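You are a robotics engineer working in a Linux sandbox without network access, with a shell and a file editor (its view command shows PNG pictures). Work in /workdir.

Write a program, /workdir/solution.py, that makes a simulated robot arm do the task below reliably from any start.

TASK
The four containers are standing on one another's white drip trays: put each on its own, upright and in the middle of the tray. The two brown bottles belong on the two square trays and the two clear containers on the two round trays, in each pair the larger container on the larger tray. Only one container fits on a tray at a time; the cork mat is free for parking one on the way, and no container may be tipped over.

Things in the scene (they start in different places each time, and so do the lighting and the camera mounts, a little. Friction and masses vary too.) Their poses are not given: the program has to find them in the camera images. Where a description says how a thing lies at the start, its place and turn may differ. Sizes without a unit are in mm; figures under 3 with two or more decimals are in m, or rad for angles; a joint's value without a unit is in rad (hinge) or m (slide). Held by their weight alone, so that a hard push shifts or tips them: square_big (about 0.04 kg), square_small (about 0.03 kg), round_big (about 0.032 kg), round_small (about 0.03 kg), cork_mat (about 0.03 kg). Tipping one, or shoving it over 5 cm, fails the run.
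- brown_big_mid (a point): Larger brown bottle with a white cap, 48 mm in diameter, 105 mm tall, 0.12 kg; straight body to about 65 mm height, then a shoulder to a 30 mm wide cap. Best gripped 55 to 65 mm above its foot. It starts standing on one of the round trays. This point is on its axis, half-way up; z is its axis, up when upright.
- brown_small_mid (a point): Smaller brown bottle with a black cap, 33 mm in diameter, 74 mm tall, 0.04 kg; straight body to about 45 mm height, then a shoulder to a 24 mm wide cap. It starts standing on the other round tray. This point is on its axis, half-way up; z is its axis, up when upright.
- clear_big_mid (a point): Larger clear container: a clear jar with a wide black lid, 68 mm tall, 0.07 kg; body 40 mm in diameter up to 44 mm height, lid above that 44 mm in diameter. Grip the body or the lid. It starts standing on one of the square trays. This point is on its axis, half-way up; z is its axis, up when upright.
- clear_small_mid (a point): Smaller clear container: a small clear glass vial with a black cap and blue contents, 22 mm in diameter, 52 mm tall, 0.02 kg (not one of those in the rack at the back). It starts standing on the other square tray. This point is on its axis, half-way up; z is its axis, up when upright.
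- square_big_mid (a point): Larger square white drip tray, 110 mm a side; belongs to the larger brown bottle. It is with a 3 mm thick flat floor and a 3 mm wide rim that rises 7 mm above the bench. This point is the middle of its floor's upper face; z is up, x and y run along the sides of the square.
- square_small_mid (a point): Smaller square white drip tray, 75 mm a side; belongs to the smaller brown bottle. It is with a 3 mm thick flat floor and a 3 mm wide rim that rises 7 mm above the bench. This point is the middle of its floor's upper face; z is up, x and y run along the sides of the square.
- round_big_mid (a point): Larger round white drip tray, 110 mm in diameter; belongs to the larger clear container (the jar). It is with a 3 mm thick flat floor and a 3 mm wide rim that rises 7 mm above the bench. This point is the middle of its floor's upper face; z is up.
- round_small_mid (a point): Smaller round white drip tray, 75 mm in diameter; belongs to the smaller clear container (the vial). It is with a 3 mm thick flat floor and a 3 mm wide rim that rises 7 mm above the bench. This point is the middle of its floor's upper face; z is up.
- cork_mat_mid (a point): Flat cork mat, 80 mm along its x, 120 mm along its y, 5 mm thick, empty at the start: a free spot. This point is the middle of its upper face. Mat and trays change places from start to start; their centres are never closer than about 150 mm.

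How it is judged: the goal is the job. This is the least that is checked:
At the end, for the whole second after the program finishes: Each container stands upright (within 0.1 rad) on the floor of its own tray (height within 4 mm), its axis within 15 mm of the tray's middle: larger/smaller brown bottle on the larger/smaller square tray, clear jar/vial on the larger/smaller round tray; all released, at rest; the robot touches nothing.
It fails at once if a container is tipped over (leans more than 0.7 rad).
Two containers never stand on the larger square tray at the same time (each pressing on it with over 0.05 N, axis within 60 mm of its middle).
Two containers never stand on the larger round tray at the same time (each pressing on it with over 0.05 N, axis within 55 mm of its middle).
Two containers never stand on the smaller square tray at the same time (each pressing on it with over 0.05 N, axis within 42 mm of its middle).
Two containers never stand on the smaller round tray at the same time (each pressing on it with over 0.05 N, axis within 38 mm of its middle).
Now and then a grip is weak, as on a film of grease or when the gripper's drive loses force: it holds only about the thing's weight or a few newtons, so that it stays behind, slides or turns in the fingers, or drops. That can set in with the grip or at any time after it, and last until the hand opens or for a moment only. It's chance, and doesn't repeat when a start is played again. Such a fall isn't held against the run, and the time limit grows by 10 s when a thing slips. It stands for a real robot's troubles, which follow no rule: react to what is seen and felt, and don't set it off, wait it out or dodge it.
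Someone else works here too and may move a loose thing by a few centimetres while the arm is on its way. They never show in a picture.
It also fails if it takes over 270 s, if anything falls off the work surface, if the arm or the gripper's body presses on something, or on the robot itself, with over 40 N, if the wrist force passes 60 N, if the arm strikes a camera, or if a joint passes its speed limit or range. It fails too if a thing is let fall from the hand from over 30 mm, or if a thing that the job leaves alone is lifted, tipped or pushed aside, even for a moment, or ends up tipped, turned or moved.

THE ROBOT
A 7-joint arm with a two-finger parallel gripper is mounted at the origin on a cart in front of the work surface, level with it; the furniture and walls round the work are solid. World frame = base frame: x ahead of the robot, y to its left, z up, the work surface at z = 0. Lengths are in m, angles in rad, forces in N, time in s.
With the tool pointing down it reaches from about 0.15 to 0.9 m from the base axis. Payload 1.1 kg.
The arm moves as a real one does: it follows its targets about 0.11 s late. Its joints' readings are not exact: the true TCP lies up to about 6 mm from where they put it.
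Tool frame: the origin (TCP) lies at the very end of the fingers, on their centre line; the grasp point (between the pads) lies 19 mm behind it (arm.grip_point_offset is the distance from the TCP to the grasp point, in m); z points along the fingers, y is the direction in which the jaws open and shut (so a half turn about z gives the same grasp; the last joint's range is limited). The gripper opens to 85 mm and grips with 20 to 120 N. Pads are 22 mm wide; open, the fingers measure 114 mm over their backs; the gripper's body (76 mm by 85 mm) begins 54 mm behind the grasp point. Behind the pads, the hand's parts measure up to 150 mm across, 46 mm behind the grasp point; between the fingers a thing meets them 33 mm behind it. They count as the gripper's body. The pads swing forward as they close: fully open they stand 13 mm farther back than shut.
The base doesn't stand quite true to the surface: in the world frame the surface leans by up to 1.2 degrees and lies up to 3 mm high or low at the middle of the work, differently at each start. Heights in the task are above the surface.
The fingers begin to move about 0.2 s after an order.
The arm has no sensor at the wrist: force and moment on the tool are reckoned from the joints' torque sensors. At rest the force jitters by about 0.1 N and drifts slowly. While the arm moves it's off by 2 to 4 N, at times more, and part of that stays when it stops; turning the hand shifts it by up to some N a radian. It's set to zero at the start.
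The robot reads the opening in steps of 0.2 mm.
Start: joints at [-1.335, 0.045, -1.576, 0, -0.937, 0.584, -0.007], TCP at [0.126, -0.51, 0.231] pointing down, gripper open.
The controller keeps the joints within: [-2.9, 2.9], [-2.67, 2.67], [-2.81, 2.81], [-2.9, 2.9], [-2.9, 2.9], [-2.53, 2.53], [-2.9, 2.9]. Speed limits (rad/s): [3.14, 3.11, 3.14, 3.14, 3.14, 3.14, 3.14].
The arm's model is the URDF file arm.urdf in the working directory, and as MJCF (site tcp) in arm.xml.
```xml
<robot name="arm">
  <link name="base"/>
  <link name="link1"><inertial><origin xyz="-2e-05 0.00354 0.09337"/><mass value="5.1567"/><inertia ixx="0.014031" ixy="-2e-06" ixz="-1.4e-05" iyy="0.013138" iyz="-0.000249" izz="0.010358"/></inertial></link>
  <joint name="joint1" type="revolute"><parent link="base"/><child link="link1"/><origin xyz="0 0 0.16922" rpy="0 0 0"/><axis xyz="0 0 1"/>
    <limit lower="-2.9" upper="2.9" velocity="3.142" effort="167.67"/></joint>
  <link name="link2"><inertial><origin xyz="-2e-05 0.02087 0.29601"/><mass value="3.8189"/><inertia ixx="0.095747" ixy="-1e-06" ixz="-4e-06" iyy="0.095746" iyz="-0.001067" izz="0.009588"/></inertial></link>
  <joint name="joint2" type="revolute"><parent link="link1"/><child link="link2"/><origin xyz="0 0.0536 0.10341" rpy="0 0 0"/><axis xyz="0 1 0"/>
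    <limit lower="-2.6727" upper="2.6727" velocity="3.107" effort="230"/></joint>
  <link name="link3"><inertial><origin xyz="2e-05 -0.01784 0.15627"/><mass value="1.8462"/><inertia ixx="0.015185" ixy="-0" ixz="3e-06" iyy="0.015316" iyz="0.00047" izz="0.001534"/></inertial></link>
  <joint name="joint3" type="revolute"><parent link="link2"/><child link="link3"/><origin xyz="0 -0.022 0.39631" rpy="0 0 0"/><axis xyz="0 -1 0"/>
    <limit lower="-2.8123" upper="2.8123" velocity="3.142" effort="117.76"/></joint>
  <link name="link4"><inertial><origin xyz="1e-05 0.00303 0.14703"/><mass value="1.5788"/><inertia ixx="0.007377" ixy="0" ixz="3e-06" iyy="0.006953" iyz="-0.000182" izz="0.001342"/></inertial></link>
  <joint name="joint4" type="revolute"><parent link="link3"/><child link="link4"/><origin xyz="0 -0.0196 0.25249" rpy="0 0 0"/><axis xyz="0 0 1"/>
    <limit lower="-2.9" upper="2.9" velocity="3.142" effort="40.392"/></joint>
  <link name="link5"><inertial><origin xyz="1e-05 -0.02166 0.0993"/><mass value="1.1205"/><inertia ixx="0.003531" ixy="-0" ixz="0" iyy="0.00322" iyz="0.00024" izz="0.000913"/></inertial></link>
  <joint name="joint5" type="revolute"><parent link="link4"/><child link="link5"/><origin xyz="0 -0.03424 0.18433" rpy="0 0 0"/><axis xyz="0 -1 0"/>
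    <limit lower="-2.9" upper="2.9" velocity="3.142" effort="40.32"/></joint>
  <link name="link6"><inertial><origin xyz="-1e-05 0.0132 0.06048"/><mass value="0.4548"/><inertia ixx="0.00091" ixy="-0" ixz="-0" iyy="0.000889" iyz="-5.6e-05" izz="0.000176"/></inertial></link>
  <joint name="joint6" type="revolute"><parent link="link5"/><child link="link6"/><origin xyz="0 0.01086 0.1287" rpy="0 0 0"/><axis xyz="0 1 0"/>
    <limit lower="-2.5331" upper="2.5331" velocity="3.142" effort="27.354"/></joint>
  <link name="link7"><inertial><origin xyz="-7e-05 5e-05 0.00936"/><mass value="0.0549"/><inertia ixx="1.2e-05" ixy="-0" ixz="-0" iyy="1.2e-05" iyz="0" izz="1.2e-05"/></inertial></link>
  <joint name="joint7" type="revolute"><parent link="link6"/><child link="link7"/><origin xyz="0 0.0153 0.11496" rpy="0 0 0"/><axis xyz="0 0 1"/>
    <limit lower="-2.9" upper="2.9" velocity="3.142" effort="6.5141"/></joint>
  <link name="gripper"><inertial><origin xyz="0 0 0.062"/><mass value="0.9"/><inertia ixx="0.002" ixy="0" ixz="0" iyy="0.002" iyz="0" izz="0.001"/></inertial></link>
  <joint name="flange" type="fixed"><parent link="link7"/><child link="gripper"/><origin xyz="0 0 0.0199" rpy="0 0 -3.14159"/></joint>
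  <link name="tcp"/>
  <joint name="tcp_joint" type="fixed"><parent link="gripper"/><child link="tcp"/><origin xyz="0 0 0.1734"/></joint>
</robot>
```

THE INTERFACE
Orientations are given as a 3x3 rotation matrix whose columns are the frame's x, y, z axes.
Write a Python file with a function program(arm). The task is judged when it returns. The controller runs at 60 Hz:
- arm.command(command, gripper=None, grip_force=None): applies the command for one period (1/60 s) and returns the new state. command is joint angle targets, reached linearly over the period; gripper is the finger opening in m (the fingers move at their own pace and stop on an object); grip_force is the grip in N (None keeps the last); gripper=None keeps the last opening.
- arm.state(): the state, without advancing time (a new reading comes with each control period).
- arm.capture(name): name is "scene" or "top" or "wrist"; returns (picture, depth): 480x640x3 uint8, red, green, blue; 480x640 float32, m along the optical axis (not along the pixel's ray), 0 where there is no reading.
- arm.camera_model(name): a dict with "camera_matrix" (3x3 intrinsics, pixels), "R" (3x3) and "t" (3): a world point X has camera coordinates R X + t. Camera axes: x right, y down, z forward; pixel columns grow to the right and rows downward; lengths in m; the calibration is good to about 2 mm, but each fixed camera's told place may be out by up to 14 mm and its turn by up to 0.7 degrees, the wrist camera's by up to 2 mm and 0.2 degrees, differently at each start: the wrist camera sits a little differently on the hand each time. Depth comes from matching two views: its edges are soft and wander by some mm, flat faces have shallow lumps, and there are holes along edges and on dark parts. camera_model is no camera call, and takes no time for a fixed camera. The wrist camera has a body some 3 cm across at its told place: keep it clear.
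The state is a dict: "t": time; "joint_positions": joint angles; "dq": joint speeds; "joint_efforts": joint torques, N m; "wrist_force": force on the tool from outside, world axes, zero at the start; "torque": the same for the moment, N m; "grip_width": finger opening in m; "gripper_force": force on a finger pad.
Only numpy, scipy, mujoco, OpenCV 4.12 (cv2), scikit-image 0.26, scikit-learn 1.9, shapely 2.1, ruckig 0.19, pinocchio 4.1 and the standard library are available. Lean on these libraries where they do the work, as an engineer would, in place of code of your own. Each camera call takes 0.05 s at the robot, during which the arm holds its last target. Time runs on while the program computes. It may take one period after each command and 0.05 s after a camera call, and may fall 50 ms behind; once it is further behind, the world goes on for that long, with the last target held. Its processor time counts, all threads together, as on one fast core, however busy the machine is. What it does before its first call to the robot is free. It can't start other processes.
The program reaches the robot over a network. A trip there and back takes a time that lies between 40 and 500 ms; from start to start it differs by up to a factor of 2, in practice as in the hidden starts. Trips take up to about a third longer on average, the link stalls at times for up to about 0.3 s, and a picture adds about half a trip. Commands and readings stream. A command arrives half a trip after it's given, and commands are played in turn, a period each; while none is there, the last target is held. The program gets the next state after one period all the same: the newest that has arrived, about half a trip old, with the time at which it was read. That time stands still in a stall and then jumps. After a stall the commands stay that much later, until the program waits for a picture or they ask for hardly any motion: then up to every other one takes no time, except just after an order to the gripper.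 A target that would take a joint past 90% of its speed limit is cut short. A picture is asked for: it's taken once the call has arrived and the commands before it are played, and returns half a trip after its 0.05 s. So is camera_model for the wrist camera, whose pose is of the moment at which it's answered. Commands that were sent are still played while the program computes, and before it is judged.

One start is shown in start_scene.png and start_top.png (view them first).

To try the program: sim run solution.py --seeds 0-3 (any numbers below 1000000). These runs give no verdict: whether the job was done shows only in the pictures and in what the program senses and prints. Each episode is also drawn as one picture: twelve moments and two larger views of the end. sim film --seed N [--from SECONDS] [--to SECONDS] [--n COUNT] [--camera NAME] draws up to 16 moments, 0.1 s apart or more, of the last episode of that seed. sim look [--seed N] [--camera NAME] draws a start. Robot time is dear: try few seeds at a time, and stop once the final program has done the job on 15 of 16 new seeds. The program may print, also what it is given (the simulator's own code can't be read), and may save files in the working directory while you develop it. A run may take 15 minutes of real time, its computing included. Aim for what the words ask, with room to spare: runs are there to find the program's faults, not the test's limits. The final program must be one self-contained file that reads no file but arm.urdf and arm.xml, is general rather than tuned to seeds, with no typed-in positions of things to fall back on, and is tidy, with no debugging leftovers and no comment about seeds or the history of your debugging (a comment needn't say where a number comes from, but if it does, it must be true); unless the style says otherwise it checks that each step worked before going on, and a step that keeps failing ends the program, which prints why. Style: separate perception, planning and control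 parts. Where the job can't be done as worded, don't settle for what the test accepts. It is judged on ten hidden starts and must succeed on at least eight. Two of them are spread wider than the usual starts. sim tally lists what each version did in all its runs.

View /workdir/start_scene.png

View /workdir/start_top.png

```bash
cd /workdir; ls -la; cat arm.xml; sim --help; sim run --help; nproc
```

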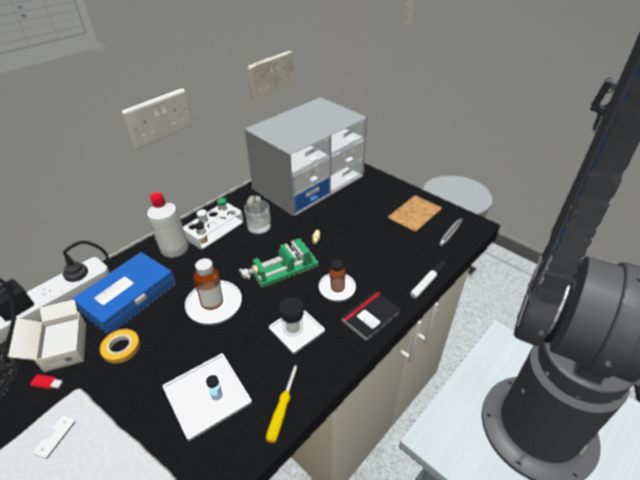

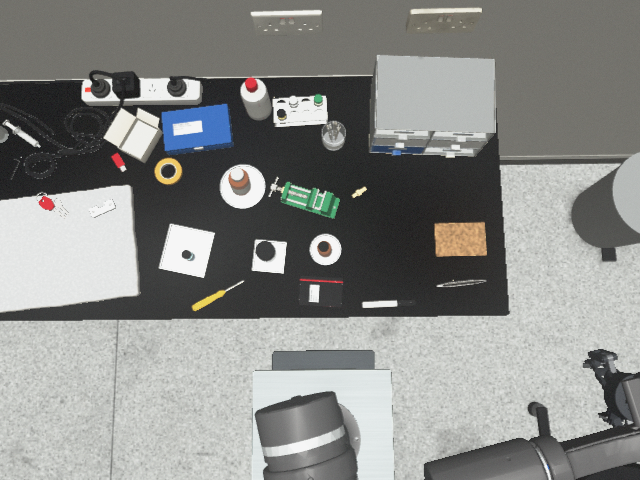

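```text
total 896
drwxr-xr-x  3 agent agent   4096 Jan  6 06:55 .
drwxr-xr-x 23 root  root    4096 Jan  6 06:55 ..
-rw-r--r--  1 agent agent   3468 Jan  1  1970 arm.urdf
-rw-r--r--  1 agent agent   2405 Jan  1  1970 arm.xml
drwxr-xr-x  2 agent agent   4096 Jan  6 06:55 pics
-rw-r--r--  1 agent agent 399997 Jan  1  1970 start_scene.png
-rw-r--r--  1 agent agent 494096 Jan  1  1970 start_top.png
<mujoco model="arm">
  <compiler angle="radian" eulerseq="XYZ"/>
  <worldbody>
    <body name="link1" pos="0 0 0.16922" euler="0 0 0">
      <joint name="joint1" axis="0 0 1" range="-2.9 2.9" armature="4.3"/>
      <inertial pos="-2e-05 0.00354 0.09337" mass="5.1567" fullinertia="0.014031 0.013138 0.010358 -2e-06 -1.4e-05 -0.000249"/>
      <body name="link2" pos="0 0.0536 0.10341" euler="0 0 0">
        <joint name="joint2" axis="0 1 0" range="-2.6727 2.6727" armature="7.18"/>
        <inertial pos="-2e-05 0.02087 0.29601" mass="3.8189" fullinertia="0.095747 0.095746 0.009588 -1e-06 -4e-06 -0.001067"/>
        <body name="link3" pos="0 -0.022 0.39631" euler="0 0 0">
          <joint name="joint3" axis="0 -1 0" range="-2.8123 2.8123" armature="2.51"/>
          <inertial pos="2e-05 -0.01784 0.15627" mass="1.8462" fullinertia="0.015185 0.015316 0.001534 -0 3e-06 0.00047"/>
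          <body name="link4" pos="0 -0.0196 0.25249" euler="0 0 0">
            <joint name="joint4" axis="0 0 1" range="-2.9 2.9" armature="0.595"/>
            <inertial pos="1e-05 0.00303 0.14703" mass="1.5788" fullinertia="0.007377 0.006953 0.001342 0 3e-06 -0.000182"/>
            <body name="link5" pos="0 -0.03424 0.18433" euler="0 0 0">
              <joint name="joint5" axis="0 -1 0" range="-2.9 2.9" armature="0.262"/>
              <inertial pos="1e-05 -0.02166 0.0993" mass="1.1205" fullinertia="0.003531 0.00322 0.000913 -0 0 0.00024"/>
              <body name="link6" pos="0 0.01086 0.1287" euler="0 0 0">
                <joint name="joint6" axis="0 1 0" range="-2.5331 2.5331" armature="0.147"/>
                <inertial pos="-1e-05 0.0132 0.06048" mass="0.4548" fullinertia="0.00091 0.000889 0.000176 -0 -0 -5.6e-05"/>
                <body name="link7" pos="0 0.0153 0.11496" euler="0 0 0">
                  <joint name="joint7" axis="0 0 1" range="-2.9 2.9" armature="0.0121"/>
                  <inertial pos="-7e-05 5e-05 0.00936" mass="0.0549" fullinertia="1.2e-05 1.2e-05 1.2e-05 -0 -0 0"/>
                  <body name="gripper" pos="0 0 0.0199" euler="0 0 -3.14159">
                    <inertial pos="0 0 0.062" mass="0.9" diaginertia="0.002 0.002 0.001"/>
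                    <site name="tcp" pos="0 0 0.1734"/>
                  </body>
                </body>
              </body>
            </body>
          </body>
        </body>
      </body>
    </body>
  </worldbody>
</mujoco>usage: sim [-h] {run,look,film,tally} ...

positional arguments:
  {run,look,film,tally}

options:
  -h, --help            show this help message and exit
usage: sim run [-h] [--seeds SEEDS] [--film] program

positional arguments:
  program

options:
  -h, --help     show this help message and exit
  --seeds SEEDS
  --film
4
```

```bash
cd /workdir; sim look --help; sim film --help; for s in 1 2 3 4 5 6; do sim look --seed $s --camera top; done; sim look --seed 1 --camera wrist; ls pics; python -c "import matplotlib; print(matplotlib.__version__)"
```

```text
usage: sim look [-h] [--seed SEED] [--camera CAMERA]

options:
  -h, --help       show this help message and exit
  --seed SEED
  --camera CAMERA
usage: sim film [-h] [--seed SEED] [--from START] [--to STOP] [--n N]
                [--camera CAMERA]

options:
  -h, --help       show this help message and exit
  --seed SEED
  --from START
  --to STOP
  --n N
  --camera CAMERA
picture: /workdir/pics/look_1.png
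picture: /workdir/pics/look_2.png
picture: /workdir/pics/look_3.png
picture: /workdir/pics/look_4.png
picture: /workdir/pics/look_5.png
picture: /workdir/pics/look_6.png
picture: /workdir/pics/look_7.png
look_1.png
look_2.png
look_3.png
look_4.png
look_5.png
look_6.png
look_7.png
Traceback (most recent call last):
  File "<string>", line 1, in <module>
    import matplotlib; print(matplotlib.__version__)
    ^^^^^^^^^^^^^^^^^
ModuleNotFoundError: No module named 'matplotlib'
```

```bash
cd /workdir; python -c "
import cv2,numpy as np
im=[cv2.imread(f'pics/look_{i}.png') for i in range(1,7)]
print(im[0].shape)
cv2.imwrite('m.png',np.vstack([np.hstack(im[i:i+2]) for i in (0,2,4)]))"
```

View /workdir/m.png

View /workdir/pics/look_7.png

```text
(480, 640, 3)
```

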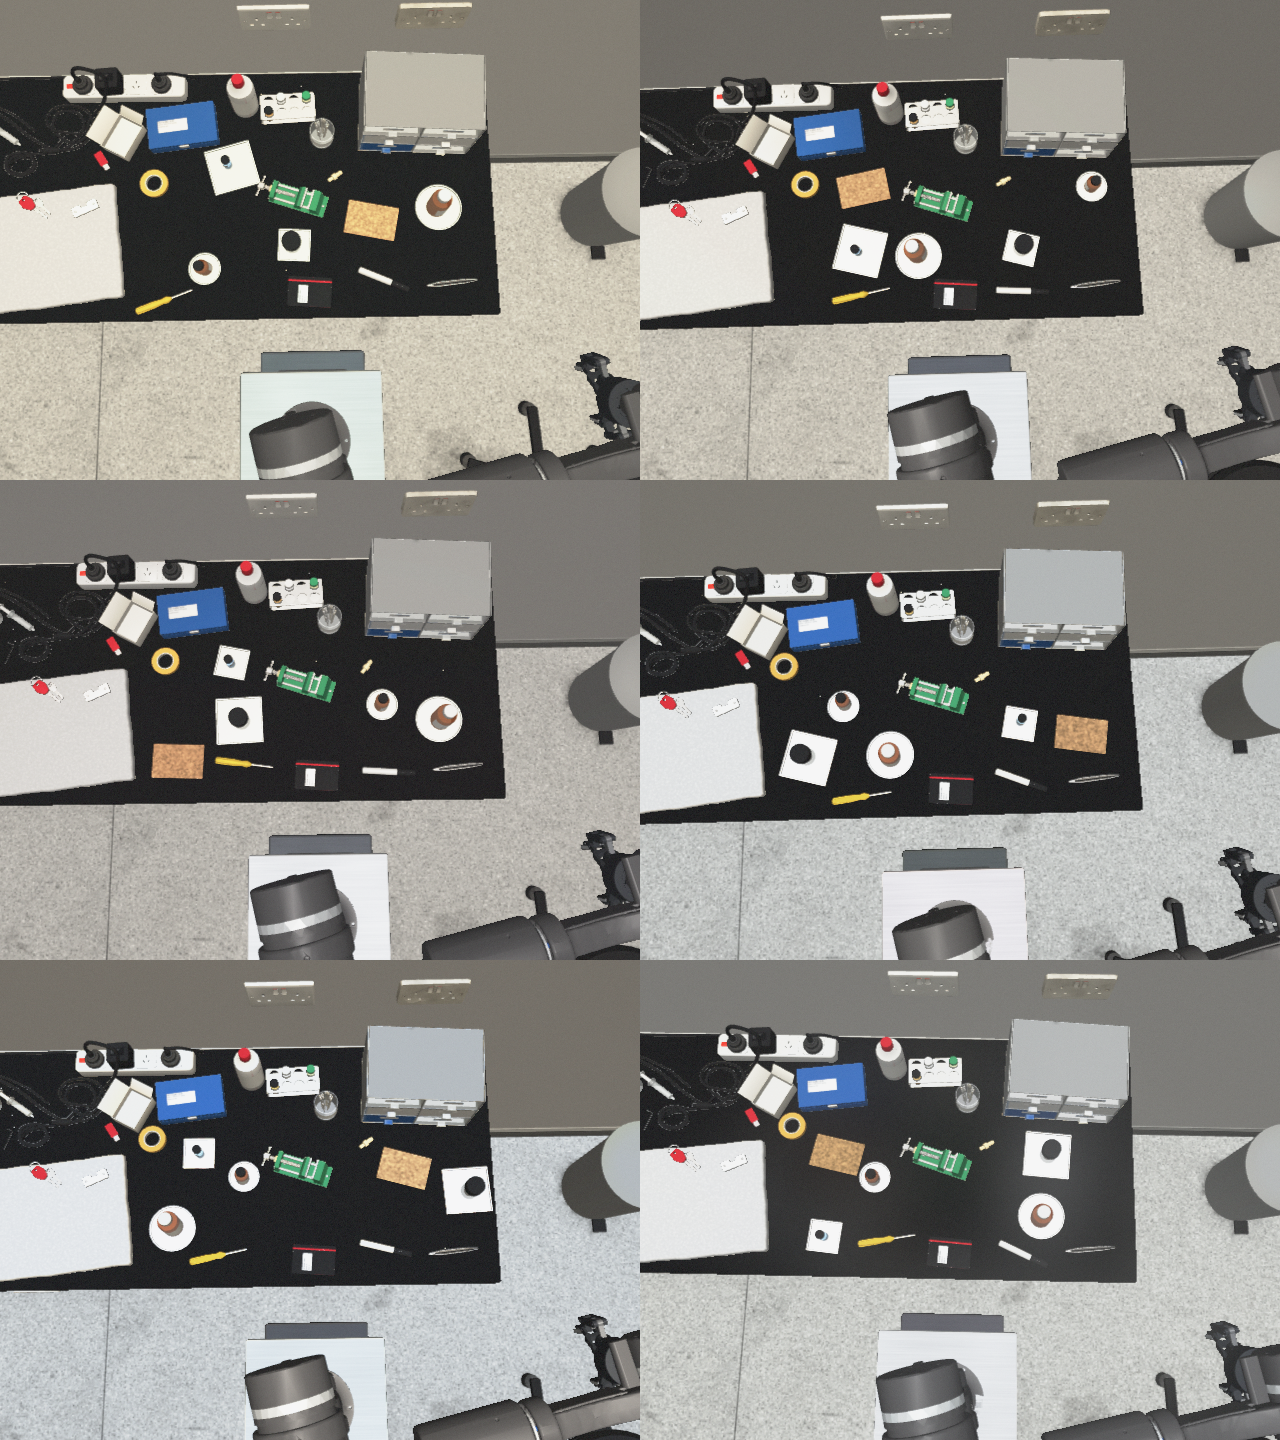

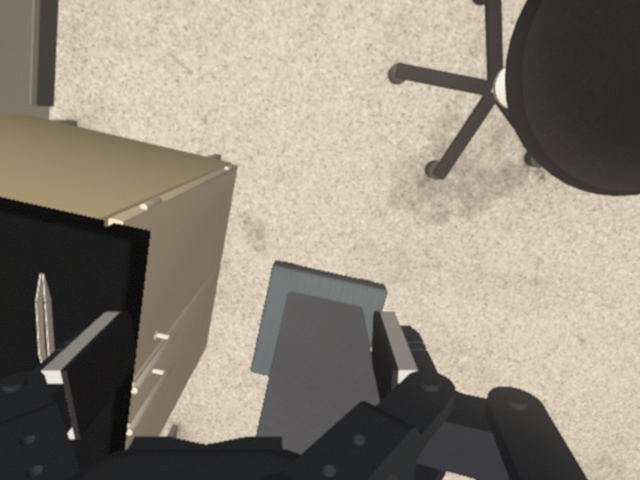

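```bash
cd /workdir; mkdir -p d; cat > probe.py <<'E'
import numpy as np, pickle, time, os
def program(arm):
    out={}
    print(arm.state(), arm.grip_point_offset, [a for a in dir(arm) if not a.startswith('_')])
    for n in ['top','scene','wrist']:
        out[n]=(arm.capture(n),arm.camera_model(n)); print(n,out[n][1],arm.state()['t'])
    out['s']=arm.state()
    k=len(os.listdir('d'))
    pickle.dump(out,open(f'd/p{k}.pkl','wb'))
E
sim run probe.py --seeds 0-1; ls d pics
```

```text
seed 0: ran (3.22 s)
  peaks (forces smoothed over 0.04 s; joint_speed as a share of its limit): {'wrist_N': 0.02, 'joint_speed': 0.0}
  printed:
    {'t': 0.0, 'joint_positions': array([-1.33550116e+00,  4.51950908e-02, -1.57653652e+00,  7.73860910e-05,
           -9.36936472e-01,  5.84398802e-01, -7.49475784e-03]), 'dq': array([-0.0034224 , -0.00148312, -0.00221196, -0.00023889,  0.00061268,
            0.00573717,  0.00062905]), 'joint_efforts': array([-7.91840379e-02, -2.25834020e+01,  2.14897318e+01, -6.84746358e-01,
            1.61932097e+00, -3.67676450e-02,  3.55266099e-03]), 'wrist_force': array([0., 0., 0.]), 'torque': array([-0.00145594, -0.00094176, -0.00218997]), 'gripper_force': 0.0, 'grip_width': 0.08534399999999999} 0.0187 ['PlanningError', 'camera_model', 'capture', 'command', 'grip_point_offset', 'state']
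    top {'camera_matrix': array([[584.55086287,   0.        , 319.29017234],
           [  0.        , 584.55086287, 231.3916625 ],
           [  0.        ,   0.        ,   1.        ]]), 'R': array([[-0.00310678, -0.99995148, -0.00934854],
           [-0.98282854,  0.00477809, -0.1844593 ],
           [ 0.18449502,  0.00861494, -0.98279569]]), 't': array([-3.06134702e-04,  4.96711241e-01,  1.29374733e+00])} 0.3583
    scene {'camera_matrix': array([[436.98347273,   0.        , 321.30755022],
           [  0.        , 436.98347273, 243.79837823],
           [  0.        ,   0.        ,   1.        ]]), 'R': array([[-0.73827836, -0.67393445, -0.0275213 ],
           [-0.45731706,  0.53013742, -0.7140136 ],
           [ 0.49578843, -0.51455483, -0.69959071]]), 't': array([0.31141751, 0.27290868, 0.68422572])} 0.9083
    wrist {'camera_matrix': array([[404.76886196,   0.        , 317.0677287 ],
           [  0.        , 404.76886196, 238.9241676 ],
           [  0.        ,   0.        ,   1.        ]]), 'R': array([[-0.9706841 , -0.24035179,  0.00184033],
           [-0.22936444,  0.92854549,  0.2918822 ],
           [-0.07186324,  0.28290331, -0.9564525 ]]), 't': array([-0.02248763,  0.46177171,  0.53127939])} 1.7583
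seed 1: ran (2.88 s)
  peaks (forces smoothed over 0.04 s; joint_speed as a share of its limit): {'wrist_N': 0.06, 'joint_speed': 0.0}
  printed:
    {'t': 0.0, 'joint_positions': array([-1.33550812e+00,  4.52031672e-02, -1.57651966e+00,  6.51698342e-05,
           -9.36933059e-01,  5.84405175e-01, -7.50154649e-03]), 'dq': array([-2.66565498e-03, -6.44444265e-05,  3.64609792e-03,  2.93887189e-03,
            2.42290423e-03,  2.81655720e-03,  1.77025571e-03]), 'joint_efforts': array([ 3.72252598e-01, -2.28139209e+01,  2.68944365e+01, -5.99964121e-01,
            1.58693065e+00, -1.90078812e-02,  3.48564267e-03]), 'wrist_force': array([0., 0., 0.]), 'torque': array([ 0.00216108, -0.00494446,  0.00146287]), 'gripper_force': 0.0, 'grip_width': 0.08534399999999999} 0.0187 ['PlanningError', 'camera_model', 'capture', 'command', 'grip_point_offset', 'state']
    top {'camera_matrix': array([[584.55086287,   0.        , 319.29017234],
           [  0.        , 584.55086287, 231.3916625 ],
           [  0.        ,   0.        ,   1.        ]]), 'R': array([[-1.87958187e-02, -9.99823327e-01, -1.80934604e-04],
           [-9.89249411e-01,  1.86232870e-02, -1.45047493e-01],
           [ 1.45025236e-01, -2.54729693e-03, -9.89424677e-01]]), 't': array([3.13199343e-04, 4.54811344e-01, 1.30082583e+00])} 0.2917
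    scene {'camera_matrix': array([[436.98347273,   0.        , 321.30755022],
           [  0.        , 436.98347273, 243.79837823],
           [  0.        ,   0.        ,   1.        ]]), 'R': array([[-0.69510916, -0.71888842,  0.00476521],
           [-0.5037435 ,  0.48233033, -0.71665888],
           [ 0.51289936, -0.50055659, -0.69740759]]), 't': array([0.34960108, 0.29239014, 0.67124173])} 0.75
    wrist {'camera_matrix': array([[404.76886196,   0.        , 317.0677287 ],
           [  0.        , 404.76886196, 238.9241676 ],
           [  0.        ,   0.        ,   1.        ]]), 'R': array([[-0.97068685, -0.2403406 ,  0.00185518],
           [-0.22940757,  0.92877763,  0.29110871],
           [-0.07168829,  0.28214981, -0.95668818]]), 't': array([-0.022498  ,  0.46229529,  0.53142088])} 1.45
2 run
d:
p0.pkl
p1.pkl

pics:
look_1.png
look_2.png
look_3.png
look_4.png
look_5.png
look_6.png
look_7.png
```

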